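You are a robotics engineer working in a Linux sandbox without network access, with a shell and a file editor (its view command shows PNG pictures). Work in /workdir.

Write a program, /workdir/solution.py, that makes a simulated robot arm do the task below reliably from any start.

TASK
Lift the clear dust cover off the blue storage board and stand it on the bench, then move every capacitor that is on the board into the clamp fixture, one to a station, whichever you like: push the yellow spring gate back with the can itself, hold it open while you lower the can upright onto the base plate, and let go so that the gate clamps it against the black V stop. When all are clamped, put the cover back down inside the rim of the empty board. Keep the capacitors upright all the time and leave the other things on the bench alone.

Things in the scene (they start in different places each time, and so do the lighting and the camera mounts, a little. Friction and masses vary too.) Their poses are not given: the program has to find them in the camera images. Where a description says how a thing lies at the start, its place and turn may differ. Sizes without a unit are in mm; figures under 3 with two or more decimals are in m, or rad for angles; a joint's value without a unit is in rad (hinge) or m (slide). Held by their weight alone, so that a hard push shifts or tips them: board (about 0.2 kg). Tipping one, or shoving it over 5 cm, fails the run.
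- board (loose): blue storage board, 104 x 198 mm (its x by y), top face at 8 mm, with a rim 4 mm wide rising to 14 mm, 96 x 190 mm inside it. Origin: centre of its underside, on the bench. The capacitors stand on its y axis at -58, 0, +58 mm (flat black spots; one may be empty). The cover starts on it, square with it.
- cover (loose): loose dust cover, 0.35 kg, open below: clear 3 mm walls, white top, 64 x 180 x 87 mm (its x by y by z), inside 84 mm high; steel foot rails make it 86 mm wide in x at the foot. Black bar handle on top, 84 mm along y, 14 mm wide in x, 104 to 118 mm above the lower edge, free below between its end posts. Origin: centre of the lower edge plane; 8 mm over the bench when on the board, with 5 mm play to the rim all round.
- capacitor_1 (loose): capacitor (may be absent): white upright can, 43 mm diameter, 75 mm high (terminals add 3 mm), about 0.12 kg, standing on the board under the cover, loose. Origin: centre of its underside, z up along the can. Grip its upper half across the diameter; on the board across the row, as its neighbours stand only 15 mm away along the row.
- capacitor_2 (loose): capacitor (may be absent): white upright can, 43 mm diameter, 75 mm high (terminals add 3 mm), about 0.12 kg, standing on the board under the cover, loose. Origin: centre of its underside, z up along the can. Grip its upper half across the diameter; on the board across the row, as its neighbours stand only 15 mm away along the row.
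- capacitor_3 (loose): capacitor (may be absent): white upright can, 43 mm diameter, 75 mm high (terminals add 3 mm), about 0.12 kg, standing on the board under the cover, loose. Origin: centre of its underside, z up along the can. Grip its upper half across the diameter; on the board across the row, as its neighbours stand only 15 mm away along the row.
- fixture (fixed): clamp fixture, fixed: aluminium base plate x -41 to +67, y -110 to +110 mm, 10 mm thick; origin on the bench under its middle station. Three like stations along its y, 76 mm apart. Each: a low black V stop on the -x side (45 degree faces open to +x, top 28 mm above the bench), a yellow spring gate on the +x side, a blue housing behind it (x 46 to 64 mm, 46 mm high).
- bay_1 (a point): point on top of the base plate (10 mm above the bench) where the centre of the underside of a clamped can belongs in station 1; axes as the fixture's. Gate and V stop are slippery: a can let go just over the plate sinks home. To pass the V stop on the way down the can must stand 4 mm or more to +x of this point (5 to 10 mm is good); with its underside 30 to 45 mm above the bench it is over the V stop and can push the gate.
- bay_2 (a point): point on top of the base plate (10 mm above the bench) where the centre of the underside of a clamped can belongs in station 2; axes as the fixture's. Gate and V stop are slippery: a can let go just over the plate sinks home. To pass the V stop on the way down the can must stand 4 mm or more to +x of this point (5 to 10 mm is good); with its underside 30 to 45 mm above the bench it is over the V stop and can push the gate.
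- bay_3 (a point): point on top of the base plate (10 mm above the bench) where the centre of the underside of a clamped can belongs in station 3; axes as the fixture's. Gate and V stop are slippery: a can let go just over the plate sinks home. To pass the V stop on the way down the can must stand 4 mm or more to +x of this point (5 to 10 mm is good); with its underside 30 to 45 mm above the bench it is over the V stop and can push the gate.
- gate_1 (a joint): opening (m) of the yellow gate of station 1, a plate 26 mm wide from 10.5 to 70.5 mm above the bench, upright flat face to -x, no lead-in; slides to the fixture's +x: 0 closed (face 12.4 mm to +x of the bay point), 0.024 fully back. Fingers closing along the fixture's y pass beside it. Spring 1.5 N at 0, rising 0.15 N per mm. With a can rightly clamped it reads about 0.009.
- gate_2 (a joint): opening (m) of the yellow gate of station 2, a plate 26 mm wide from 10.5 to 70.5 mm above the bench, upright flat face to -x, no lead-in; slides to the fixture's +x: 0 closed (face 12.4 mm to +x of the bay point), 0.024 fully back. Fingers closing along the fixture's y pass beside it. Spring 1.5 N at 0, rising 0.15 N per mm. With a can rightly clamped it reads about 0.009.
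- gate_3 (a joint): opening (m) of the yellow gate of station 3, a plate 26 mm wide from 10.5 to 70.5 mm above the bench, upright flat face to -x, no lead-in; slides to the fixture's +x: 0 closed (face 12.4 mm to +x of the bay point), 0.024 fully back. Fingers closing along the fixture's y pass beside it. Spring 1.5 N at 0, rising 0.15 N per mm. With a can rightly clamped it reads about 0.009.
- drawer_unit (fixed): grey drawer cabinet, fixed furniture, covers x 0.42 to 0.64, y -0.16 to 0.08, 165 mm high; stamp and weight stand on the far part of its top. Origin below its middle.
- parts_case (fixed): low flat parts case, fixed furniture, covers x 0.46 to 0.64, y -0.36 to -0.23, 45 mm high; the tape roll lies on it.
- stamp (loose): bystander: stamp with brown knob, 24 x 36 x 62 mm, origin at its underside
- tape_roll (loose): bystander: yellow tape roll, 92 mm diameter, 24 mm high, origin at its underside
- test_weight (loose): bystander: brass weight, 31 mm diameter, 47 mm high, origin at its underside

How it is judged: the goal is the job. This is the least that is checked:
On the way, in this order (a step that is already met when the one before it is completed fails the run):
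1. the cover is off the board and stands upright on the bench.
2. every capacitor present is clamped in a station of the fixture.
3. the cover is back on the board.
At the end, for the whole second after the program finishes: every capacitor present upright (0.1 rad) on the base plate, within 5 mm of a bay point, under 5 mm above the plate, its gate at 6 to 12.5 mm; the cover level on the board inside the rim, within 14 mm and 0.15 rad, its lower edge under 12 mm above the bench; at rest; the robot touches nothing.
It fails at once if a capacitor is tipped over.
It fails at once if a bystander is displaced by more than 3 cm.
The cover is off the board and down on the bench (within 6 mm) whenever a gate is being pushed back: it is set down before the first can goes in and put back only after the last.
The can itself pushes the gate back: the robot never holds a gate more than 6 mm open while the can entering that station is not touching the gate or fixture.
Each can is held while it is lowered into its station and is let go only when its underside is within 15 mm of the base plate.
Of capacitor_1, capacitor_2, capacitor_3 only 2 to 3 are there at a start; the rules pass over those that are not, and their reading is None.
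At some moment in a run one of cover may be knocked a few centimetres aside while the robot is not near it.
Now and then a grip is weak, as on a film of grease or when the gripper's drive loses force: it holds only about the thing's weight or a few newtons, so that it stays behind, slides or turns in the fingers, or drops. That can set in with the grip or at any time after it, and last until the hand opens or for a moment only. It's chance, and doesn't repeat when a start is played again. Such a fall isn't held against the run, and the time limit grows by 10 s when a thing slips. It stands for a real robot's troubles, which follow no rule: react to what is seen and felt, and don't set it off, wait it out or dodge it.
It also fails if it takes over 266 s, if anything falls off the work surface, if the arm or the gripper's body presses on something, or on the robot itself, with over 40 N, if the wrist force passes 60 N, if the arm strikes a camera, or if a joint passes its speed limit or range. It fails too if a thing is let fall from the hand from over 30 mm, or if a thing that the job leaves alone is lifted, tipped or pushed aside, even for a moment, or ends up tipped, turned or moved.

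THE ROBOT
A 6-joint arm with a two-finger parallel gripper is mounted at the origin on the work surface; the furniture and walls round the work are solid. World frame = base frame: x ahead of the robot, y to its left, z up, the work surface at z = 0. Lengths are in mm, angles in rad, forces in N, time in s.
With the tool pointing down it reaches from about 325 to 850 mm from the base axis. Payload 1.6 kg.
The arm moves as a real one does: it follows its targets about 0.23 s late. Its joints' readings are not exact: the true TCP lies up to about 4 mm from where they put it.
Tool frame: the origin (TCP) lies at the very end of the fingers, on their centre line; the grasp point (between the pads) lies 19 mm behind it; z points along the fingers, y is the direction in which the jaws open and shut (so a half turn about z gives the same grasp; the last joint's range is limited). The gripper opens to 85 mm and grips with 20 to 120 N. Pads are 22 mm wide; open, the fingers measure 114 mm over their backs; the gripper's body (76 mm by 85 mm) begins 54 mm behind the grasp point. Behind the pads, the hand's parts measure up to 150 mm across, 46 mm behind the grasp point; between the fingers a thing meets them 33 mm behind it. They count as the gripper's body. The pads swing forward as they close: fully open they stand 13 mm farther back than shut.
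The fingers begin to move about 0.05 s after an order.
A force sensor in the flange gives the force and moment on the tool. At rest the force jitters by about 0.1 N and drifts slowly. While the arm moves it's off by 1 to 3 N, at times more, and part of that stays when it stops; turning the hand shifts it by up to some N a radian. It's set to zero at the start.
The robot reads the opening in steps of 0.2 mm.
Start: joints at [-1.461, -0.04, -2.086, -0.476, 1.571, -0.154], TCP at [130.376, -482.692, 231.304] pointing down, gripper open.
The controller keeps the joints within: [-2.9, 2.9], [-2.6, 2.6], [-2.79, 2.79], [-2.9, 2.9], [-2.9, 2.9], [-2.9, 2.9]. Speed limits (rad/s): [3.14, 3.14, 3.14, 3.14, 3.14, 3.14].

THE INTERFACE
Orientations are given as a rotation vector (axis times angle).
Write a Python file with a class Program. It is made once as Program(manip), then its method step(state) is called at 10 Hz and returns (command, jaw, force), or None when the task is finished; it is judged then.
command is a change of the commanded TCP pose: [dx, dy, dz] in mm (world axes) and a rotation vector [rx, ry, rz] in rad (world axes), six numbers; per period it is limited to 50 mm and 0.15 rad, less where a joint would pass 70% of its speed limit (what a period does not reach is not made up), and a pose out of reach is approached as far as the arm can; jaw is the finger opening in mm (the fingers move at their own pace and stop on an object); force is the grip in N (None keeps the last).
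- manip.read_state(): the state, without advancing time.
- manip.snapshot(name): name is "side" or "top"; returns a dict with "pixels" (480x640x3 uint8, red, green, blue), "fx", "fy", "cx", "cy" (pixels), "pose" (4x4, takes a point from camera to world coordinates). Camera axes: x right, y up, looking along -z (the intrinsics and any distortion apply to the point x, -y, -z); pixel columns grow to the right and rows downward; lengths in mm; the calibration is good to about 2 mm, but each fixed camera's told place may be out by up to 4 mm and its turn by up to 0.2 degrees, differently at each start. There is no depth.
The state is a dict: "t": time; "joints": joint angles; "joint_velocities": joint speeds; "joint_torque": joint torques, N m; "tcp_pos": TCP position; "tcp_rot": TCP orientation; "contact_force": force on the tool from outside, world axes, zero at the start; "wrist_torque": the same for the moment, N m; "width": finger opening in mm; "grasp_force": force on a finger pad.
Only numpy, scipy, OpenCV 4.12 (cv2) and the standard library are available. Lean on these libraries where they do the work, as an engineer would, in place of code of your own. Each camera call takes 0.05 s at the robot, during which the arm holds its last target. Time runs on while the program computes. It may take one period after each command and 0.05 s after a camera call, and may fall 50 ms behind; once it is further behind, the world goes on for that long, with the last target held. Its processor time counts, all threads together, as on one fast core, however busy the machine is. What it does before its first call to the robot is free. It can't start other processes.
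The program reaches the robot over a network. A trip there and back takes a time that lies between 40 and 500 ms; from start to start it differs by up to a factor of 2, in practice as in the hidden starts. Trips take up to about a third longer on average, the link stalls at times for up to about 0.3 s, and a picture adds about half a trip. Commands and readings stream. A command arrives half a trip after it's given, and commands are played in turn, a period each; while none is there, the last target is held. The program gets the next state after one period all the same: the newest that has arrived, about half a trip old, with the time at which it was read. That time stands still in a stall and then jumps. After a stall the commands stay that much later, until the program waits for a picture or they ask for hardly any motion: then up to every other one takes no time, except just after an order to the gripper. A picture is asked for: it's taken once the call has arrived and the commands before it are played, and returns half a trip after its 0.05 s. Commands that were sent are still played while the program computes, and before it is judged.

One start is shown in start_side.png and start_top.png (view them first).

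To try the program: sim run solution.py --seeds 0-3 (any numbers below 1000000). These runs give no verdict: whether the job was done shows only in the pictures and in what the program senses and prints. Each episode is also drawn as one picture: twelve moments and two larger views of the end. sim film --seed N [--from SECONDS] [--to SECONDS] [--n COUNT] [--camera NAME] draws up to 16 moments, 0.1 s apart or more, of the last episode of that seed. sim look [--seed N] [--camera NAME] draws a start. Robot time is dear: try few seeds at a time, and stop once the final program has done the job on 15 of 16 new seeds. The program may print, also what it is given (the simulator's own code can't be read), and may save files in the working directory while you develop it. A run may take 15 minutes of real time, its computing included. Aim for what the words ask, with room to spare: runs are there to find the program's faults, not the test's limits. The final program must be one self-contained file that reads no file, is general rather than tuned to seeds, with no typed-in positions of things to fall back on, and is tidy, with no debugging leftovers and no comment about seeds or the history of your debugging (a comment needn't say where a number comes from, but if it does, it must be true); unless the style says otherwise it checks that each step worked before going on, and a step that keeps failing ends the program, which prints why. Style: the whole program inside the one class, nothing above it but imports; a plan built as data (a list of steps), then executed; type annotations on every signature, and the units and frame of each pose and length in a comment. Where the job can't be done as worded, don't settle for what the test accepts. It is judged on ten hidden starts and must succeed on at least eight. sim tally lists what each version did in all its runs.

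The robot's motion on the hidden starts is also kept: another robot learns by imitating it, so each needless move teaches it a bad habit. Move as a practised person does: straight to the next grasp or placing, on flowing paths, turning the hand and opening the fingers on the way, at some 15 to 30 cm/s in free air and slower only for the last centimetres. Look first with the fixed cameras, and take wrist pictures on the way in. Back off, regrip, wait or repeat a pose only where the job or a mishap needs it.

View /workdir/start_side.png

View /workdir/start_top.png

```bash
cd /workdir; ls -la; sim --help; sim run --help; sim look --help; sim film --help; nproc; python3 -c "import sys,scipy,numpy;print(sys.version,scipy.__version__,numpy.__version__)"
```

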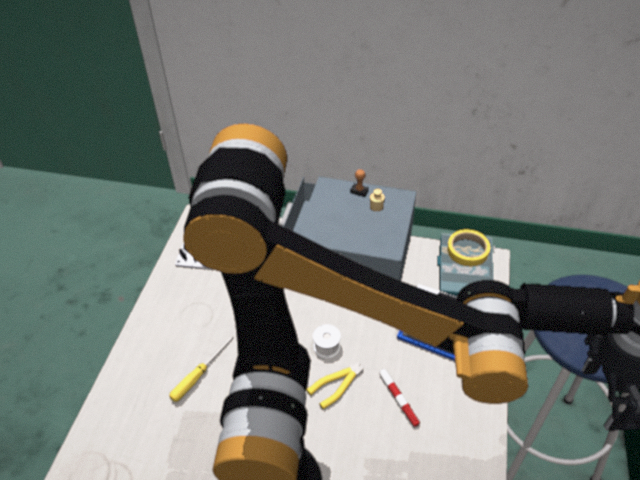

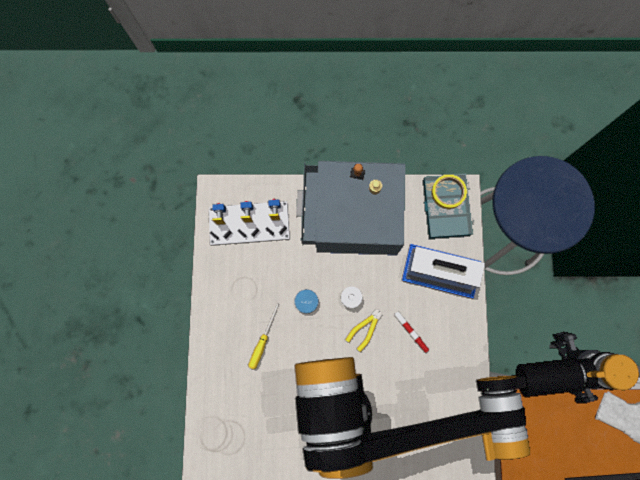

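```text
total 1016
drwxr-xr-x  3 agent agent   4096 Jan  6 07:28 .
drwxr-xr-x 23 root  root    4096 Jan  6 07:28 ..
drwxr-xr-x  2 agent agent   4096 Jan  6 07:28 pics
-rw-r--r--  1 agent agent 505968 Jan  1  1970 start_side.png
-rw-r--r--  1 agent agent 519971 Jan  1  1970 start_top.png
usage: sim [-h] {run,look,film,tally} ...

positional arguments:
  {run,look,film,tally}

options:
  -h, --help            show this help message and exit
usage: sim run [-h] [--seeds SEEDS] [--film] program

positional arguments:
  program

options:
  -h, --help     show this help message and exit
  --seeds SEEDS
  --film
usage: sim look [-h] [--seed SEED] [--camera CAMERA]

options:
  -h, --help       show this help message and exit
  --seed SEED
  --camera CAMERA
usage: sim film [-h] [--seed SEED] [--from START] [--to STOP] [--n N]
                [--camera CAMERA]

options:
  -h, --help       show this help message and exit
  --seed SEED
  --from START
  --to STOP
  --n N
  --camera CAMERA
4
3.13.15 (main, Aug  5 2026, 12:25:43) [GCC 15.3.0] 1.16.1 2.3.5
```

```bash
cd /workdir; for s in 1 2 3; do sim look --seed $s; done; sim look --seed 4 --camera top; sim look --seed 4 --camera foo; ls pics
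cat > probe.py <<'E'
import numpy as np, cv2, pickle, time
class Program:
    def __init__(s,m):
        s.m=m; s.n=0
    def step(s,st):
        if s.n==0:
            print(st)
            d={}
            for c in ('top','side','top'):
                d[c]=s.m.snapshot(c); print(c,{k:v for k,v in d[c].items() if k!='pixels'}, s.m.read_state()['t'])
            pickle.dump(d,open('/workdir/snap_%d.pkl'%int(time.time()*1000),'wb'))
        s.n+=1
        print(st['t'])
        if s.n>4: return None
        return [0]*6,85,None
E
sim run probe.py --seeds 0; ls . pics
```

```text
picture: /workdir/pics/look_1.png
picture: /workdir/pics/look_2.png
picture: /workdir/pics/look_3.png
picture: /workdir/pics/look_4.png
look_1.png
look_2.png
look_3.png
look_4.png
seed 0: ran (2.23 s)
  peaks (forces smoothed over 0.04 s; joint_speed as a share of its limit): {'wrist_N': 0.03, 'joint_speed': 0.0}
  printed:
    {'t': 0.0, 'joints': array([-1.46063522, -0.03977636, -2.08635717, -0.47338799,  1.57032203,
           -0.15380733]), 'joint_velocities': array([ 0.00090323, -0.0007594 , -0.00138935, -0.00063394, -0.00142348,
           -0.00025739]), 'joint_torque': array([ 2.93468766e-02, -1.98976654e+01,  1.96679568e+01, -4.32658274e+00,
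           -7.71078443e-03,  1.41031641e-02]), 'tcp_pos': array([ 130.29117922, -482.14919383,  230.79389552]), 'tcp_rot': array([-2.49335085,  1.90892158,  0.0031399 ]), 'contact_force': array([0., 0., 0.]), 'wrist_torque': array([-5.47648114e-05, -7.70558392e-04,  4.66118785e-04]), 'grasp_force': 0.0, 'width': 85.32300000000001}
    top {'fx': 538.8418582423548, 'fy': 538.8418582423548, 'cx': 331.83460623243826, 'cy': 239.24378467796026, 'pose': array([[ 3.99612927e-03,  9.81028123e-01, -1.93824284e-01,
             2.03454470e+02],
           [-9.99988855e-01,  4.40767272e-03,  1.69207981e-03,
             3.02215098e+01],
           [ 2.51429189e-03,  1.93815362e-01,  9.81034803e-01,
             1.46125613e+03],
           [ 0.00000000e+00,  0.00000000e+00,  0.00000000e+00,
             1.00000000e+00]])} 0.125
    side {'fx': 632.8415690358246, 'fy': 632.8415690358246, 'cx': 321.31267412357323, 'cy': 242.02630144871782, 'pose': array([[ 1.92841836e-01,  7.08703691e-01, -6.78639157e-01,
            -4.44443371e+02],
           [-9.81113588e-01,  1.28618956e-01, -1.44475921e-01,
            -1.92169383e+02],
           [-1.51047581e-02,  6.93683100e-01,  7.20121936e-01,
             1.06921073e+03],
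           [ 0.00000000e+00,  0.00000000e+00,  0.00000000e+00,
             1.00000000e+00]])} 0.2667
    top {'fx': 538.8418582423548, 'fy': 538.8418582423548, 'cx': 331.83460623243826, 'cy': 239.24378467796026, 'pose': array([[ 3.99612927e-03,  9.81028123e-01, -1.93824284e-01,
             2.03454470e+02],
           [-9.99988855e-01,  4.40767272e-03,  1.69207981e-03,
             3.02215098e+01],
           [ 2.51429189e-03,  1.93815362e-01,  9.81034803e-01,
             1.46125613e+03],
           [ 0.00000000e+00,  0.00000000e+00,  0.00000000e+00,
             1.00000000e+00]])} 0.45
    0.0
    0.5583
    0.6583
    0.75
    0.8583
seed 0 drawn, picture: /workdir/pics/film_1_0.png
1 run
.:
pics
probe.py
snap_1799220760500.pkl
start_side.png
start_top.png

pics:
film_1_0.png
look_1.png
look_2.png
look_3.png
look_4.png
refused: cameras: side, top
```

View /workdir/pics/look_1.png

View /workdir/pics/look_4.png

View /workdir/pics/film_1_0.png

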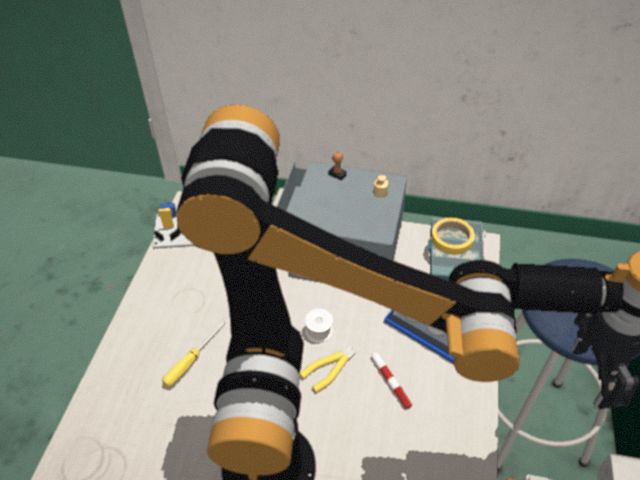

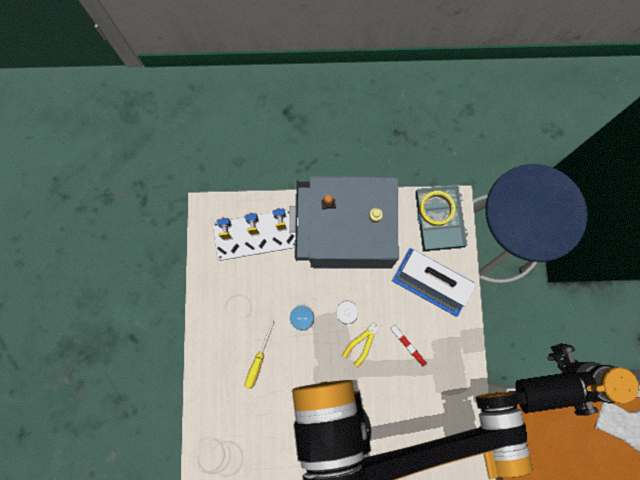

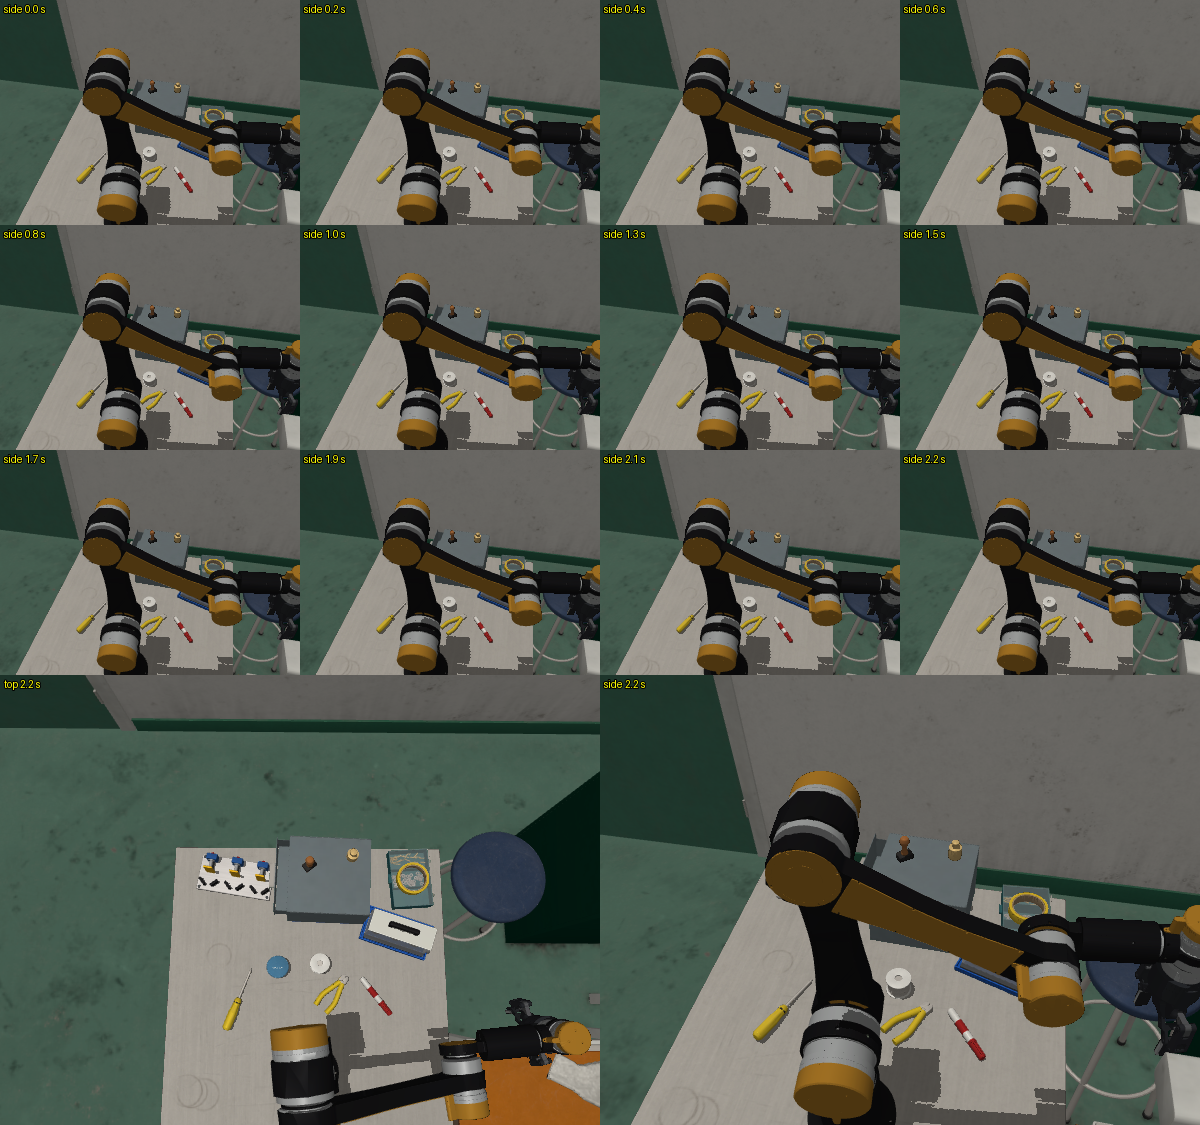

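```bash
cd /workdir; mkdir -p data; rm snap_*; cat > probe.py <<'E'
import numpy as np, cv2, pickle, time
class Program:
    def __init__(s,m):
        s.m=m
    def step(s,st):
        d={}
        for i,c in enumerate(('top','side','top')):
            d[c+str(i)]=s.m.snapshot(c)
        k=int(abs(d['top0']['pose'][0,3])*1000)
        print(k, s.m.read_state()['t'])
        pickle.dump(d,open('/workdir/data/start_%d.pkl'%k,'wb'))
        return None
E
sim run probe.py --seeds 0-9 | grep -v peaks
cat > rect.py <<'E'
import numpy as np,cv2,pickle,glob
def proj(c,P):
    T=c['pose'];q=(P-T[:3,3])@T[:3,:3]
    return np.stack([c['cx']+c['fx']*q[...,0]/-q[...,2],c['cy']-c['fy']*q[...,1]/-q[...,2]],-1)
def rect(c,z,x0,x1,y0,y1,s):
    X,Y=np.meshgrid(np.arange(x1,x0,-s),np.arange(y1,y0,-s),indexing='ij')
    uv=proj(c,np.stack([X,Y,X*0+z],-1)).astype(np.float32)
    return cv2.remap(c['pixels'],uv[...,0],uv[...,1],cv2.INTER_CUBIC)[...,::-1].copy()
if __name__=='__main__':
    fs=sorted(glob.glob('data/start*'))
    ims=[]
    for f in fs:
        d=pickle.load(open(f,'rb'));ims.append(rect(d['top0'],5,200,700,-450,450,1.25))
        print(f,d['top0']['pose'][:3,3],d['top0']['fx'],d['side1']['pose'][:3,3])
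    cv2.imwrite('a.png',np.vstack([np.hstack(ims[i:i+2]) for i in range(0,10,2)]))
    d=pickle.load(open(fs[0],'rb'))
    im=rect(d['top0'],0,-200,700,-500,500,.8)
    for x in range(-200,700,100): cv2.line(im,(0,int((700-x)/.8)),(1250,int((700-x)/.8)),(0,0,255),1);cv2.putText(im,str(x),(0,int((700-x)/.8)),0,.5,(255,255,255))
    for y in range(-500,500,100): cv2.line(im,(int((500-y)/.8),0),(int((500-y)/.8),1200),(0,0,255),1);cv2.putText(im,str(y),(int((500-y)/.8),15),0,.5,(255,255,255))
    cv2.imwrite('b.png',im)
E
python3 rect.py
```

```text
seed 0: ran (1.79 s)
  printed:
    203454 0.45
seed 1: ran (1.76 s)
  printed:
    205704 0.425
seed 2: ran (1.82 s)
  printed:
    190222 0.4833
seed 3: ran (1.71 s)
  printed:
    205705 0.3833
seed 4: ran (1.69 s)
  printed:
    207484 0.3667
seed 5: ran (1.68 s)
  printed:
    181274 0.3583
seed 6: ran (1.79 s)
  printed:
    189939 0.45
seed 7: ran (1.74 s)
  printed:
    207527 0.4083
seed 8: ran (1.77 s)
  printed:
    180190 0.4333
seed 9: ran (1.87 s)
  printed:
    177610 0.525
10 run
data/start_177610.pkl [ 177.61017138   11.91374074 1481.2265406 ] 538.8418582423548 [-425.2964844  -212.54612253 1076.79697974]
data/start_180190.pkl [ 180.19083931   25.22747925 1475.14575722] 538.8418582423548 [-415.38869349 -182.96186094 1084.80547917]
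data/start_181274.pkl [ 181.27498056   17.81994613 1485.25280321] 538.8418582423548 [-414.86071454 -196.96782119 1076.94340541]
data/start_189939.pkl [ 1.89939412e+02 -1.40295844e+00  1.48472031e+03] 538.8418582423548 [-440.77480057 -199.10679837 1091.85507996]
data/start_190222.pkl [ 190.22289163   12.20784251 1484.9948352 ] 538.8418582423548 [-422.39109351 -193.25462745 1086.9062814 ]
data/start_203454.pkl [ 203.4544704    30.22150983 1461.25612573] 538.8418582423548 [-444.44337118 -192.16938288 1069.21073172]
data/start_205704.pkl [ 205.70425348   18.77594663 1458.36036271] 538.8418582423548 [-426.91686316 -186.96987943 1092.17294479]
data/start_205705.pkl [ 205.70592145   11.65721203 1480.33365777] 538.8418582423548 [-444.78472779 -196.60439916 1083.25350251]
data/start_207484.pkl [ 207.4841855    17.27304587 1455.83223233] 538.8418582423548 [-437.80732292 -185.01087773 1092.67921654]
data/start_207527.pkl [ 207.52703861   28.75855886 1454.56370595] 538.8418582423548 [-442.1541104  -212.29925713 1062.24779091]
```

View /workdir/a.png

View /workdir/b.png

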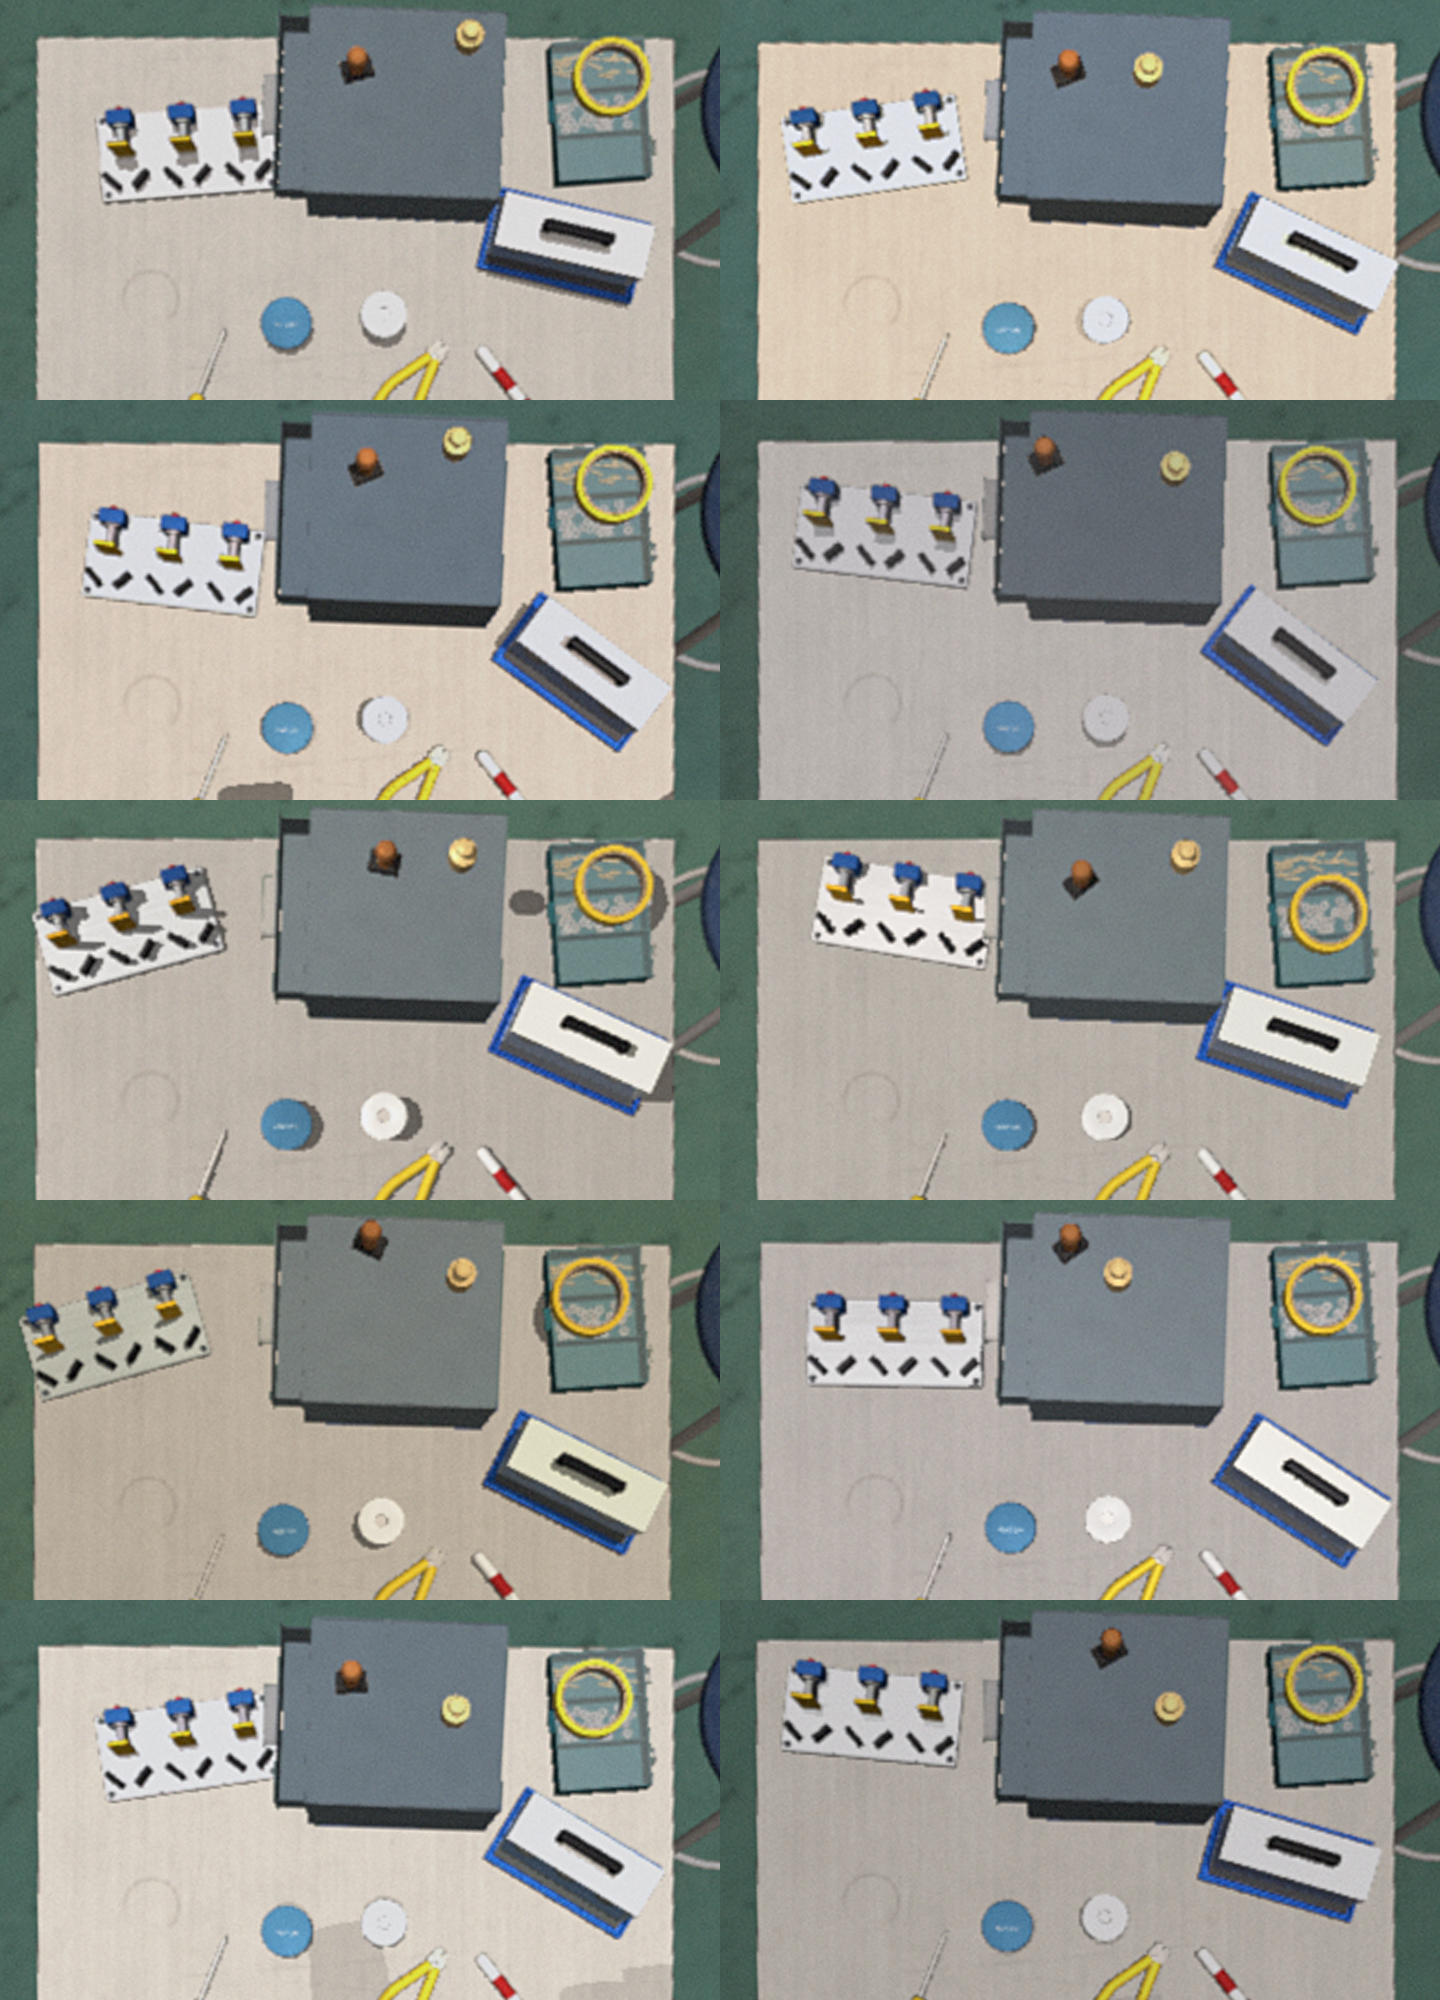

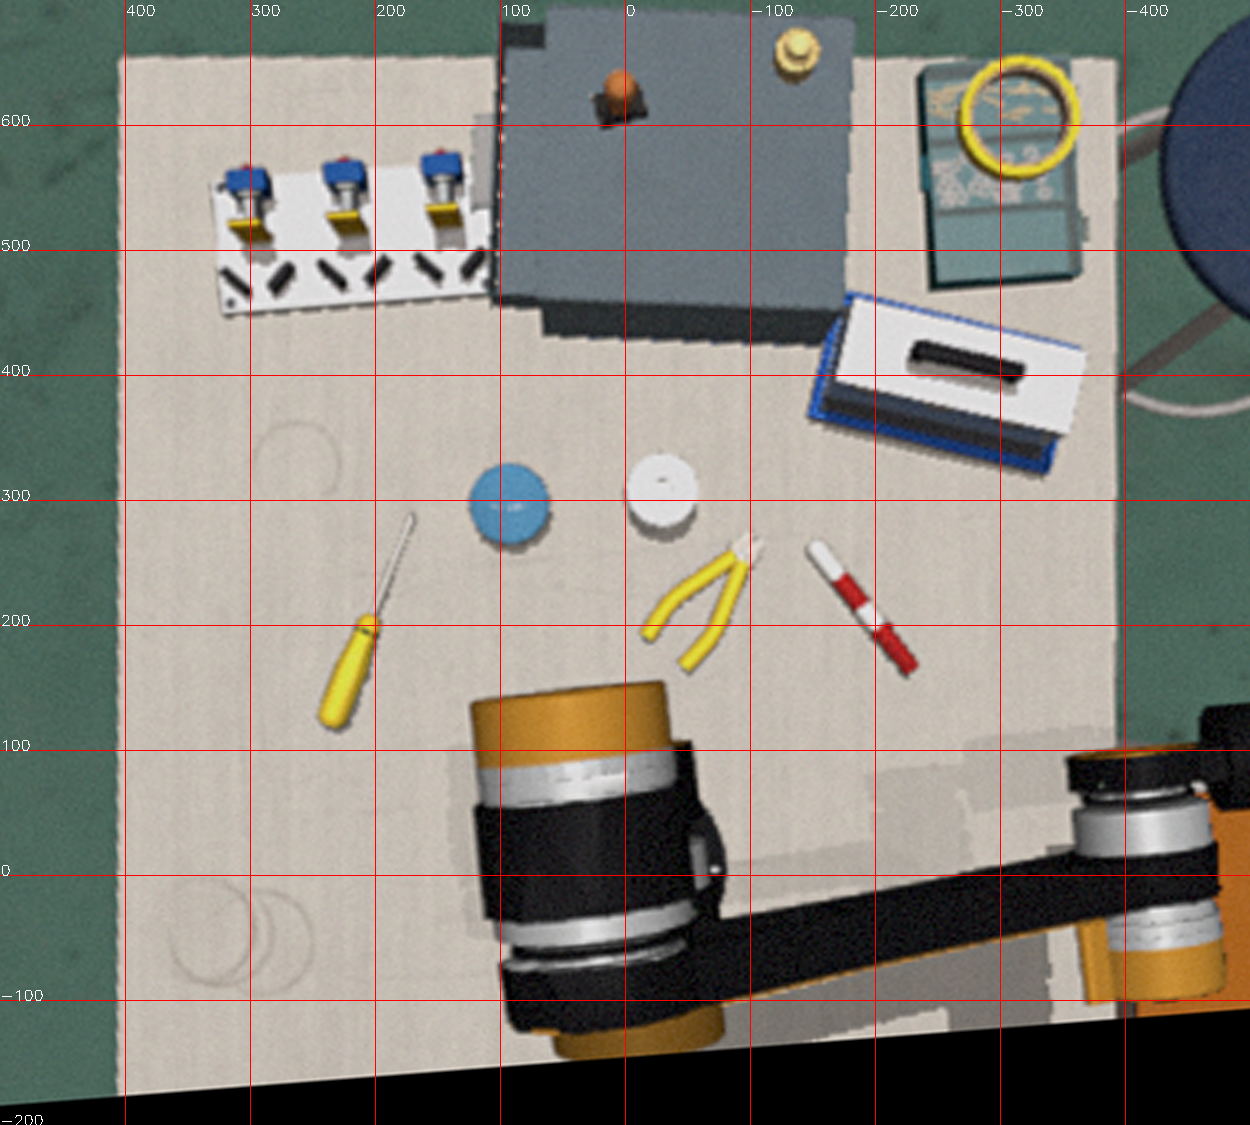

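```bash
cd /workdir; cat > z.py <<'E'
from rect import *
fs=sorted(glob.glob('data/start*'))
rows=[]
for i in (0,4,7):
    d=pickle.load(open(fs[i],'rb'));c=d['top0']
    r=[]
    for P in ([520,240,20],[390,-260,50]):
        u,v=proj(c,np.array(P,float)).astype(int)
        r.append(cv2.resize(c['pixels'][v-36:v+36,u-60:u+60,::-1],None,fx=6,fy=6,interpolation=cv2.INTER_CUBIC))
    rows.append(np.hstack(r))
cv2.imwrite('a.png',np.vstack(rows))
cv2.imwrite('b.png',np.vstack([rect(pickle.load(open(fs[i],'rb'))['top0'],165,380,680,-250,250,.5) for i in (0,7)]))
E
python3 z.py
```

View /workdir/a.png

View /workdir/b.png

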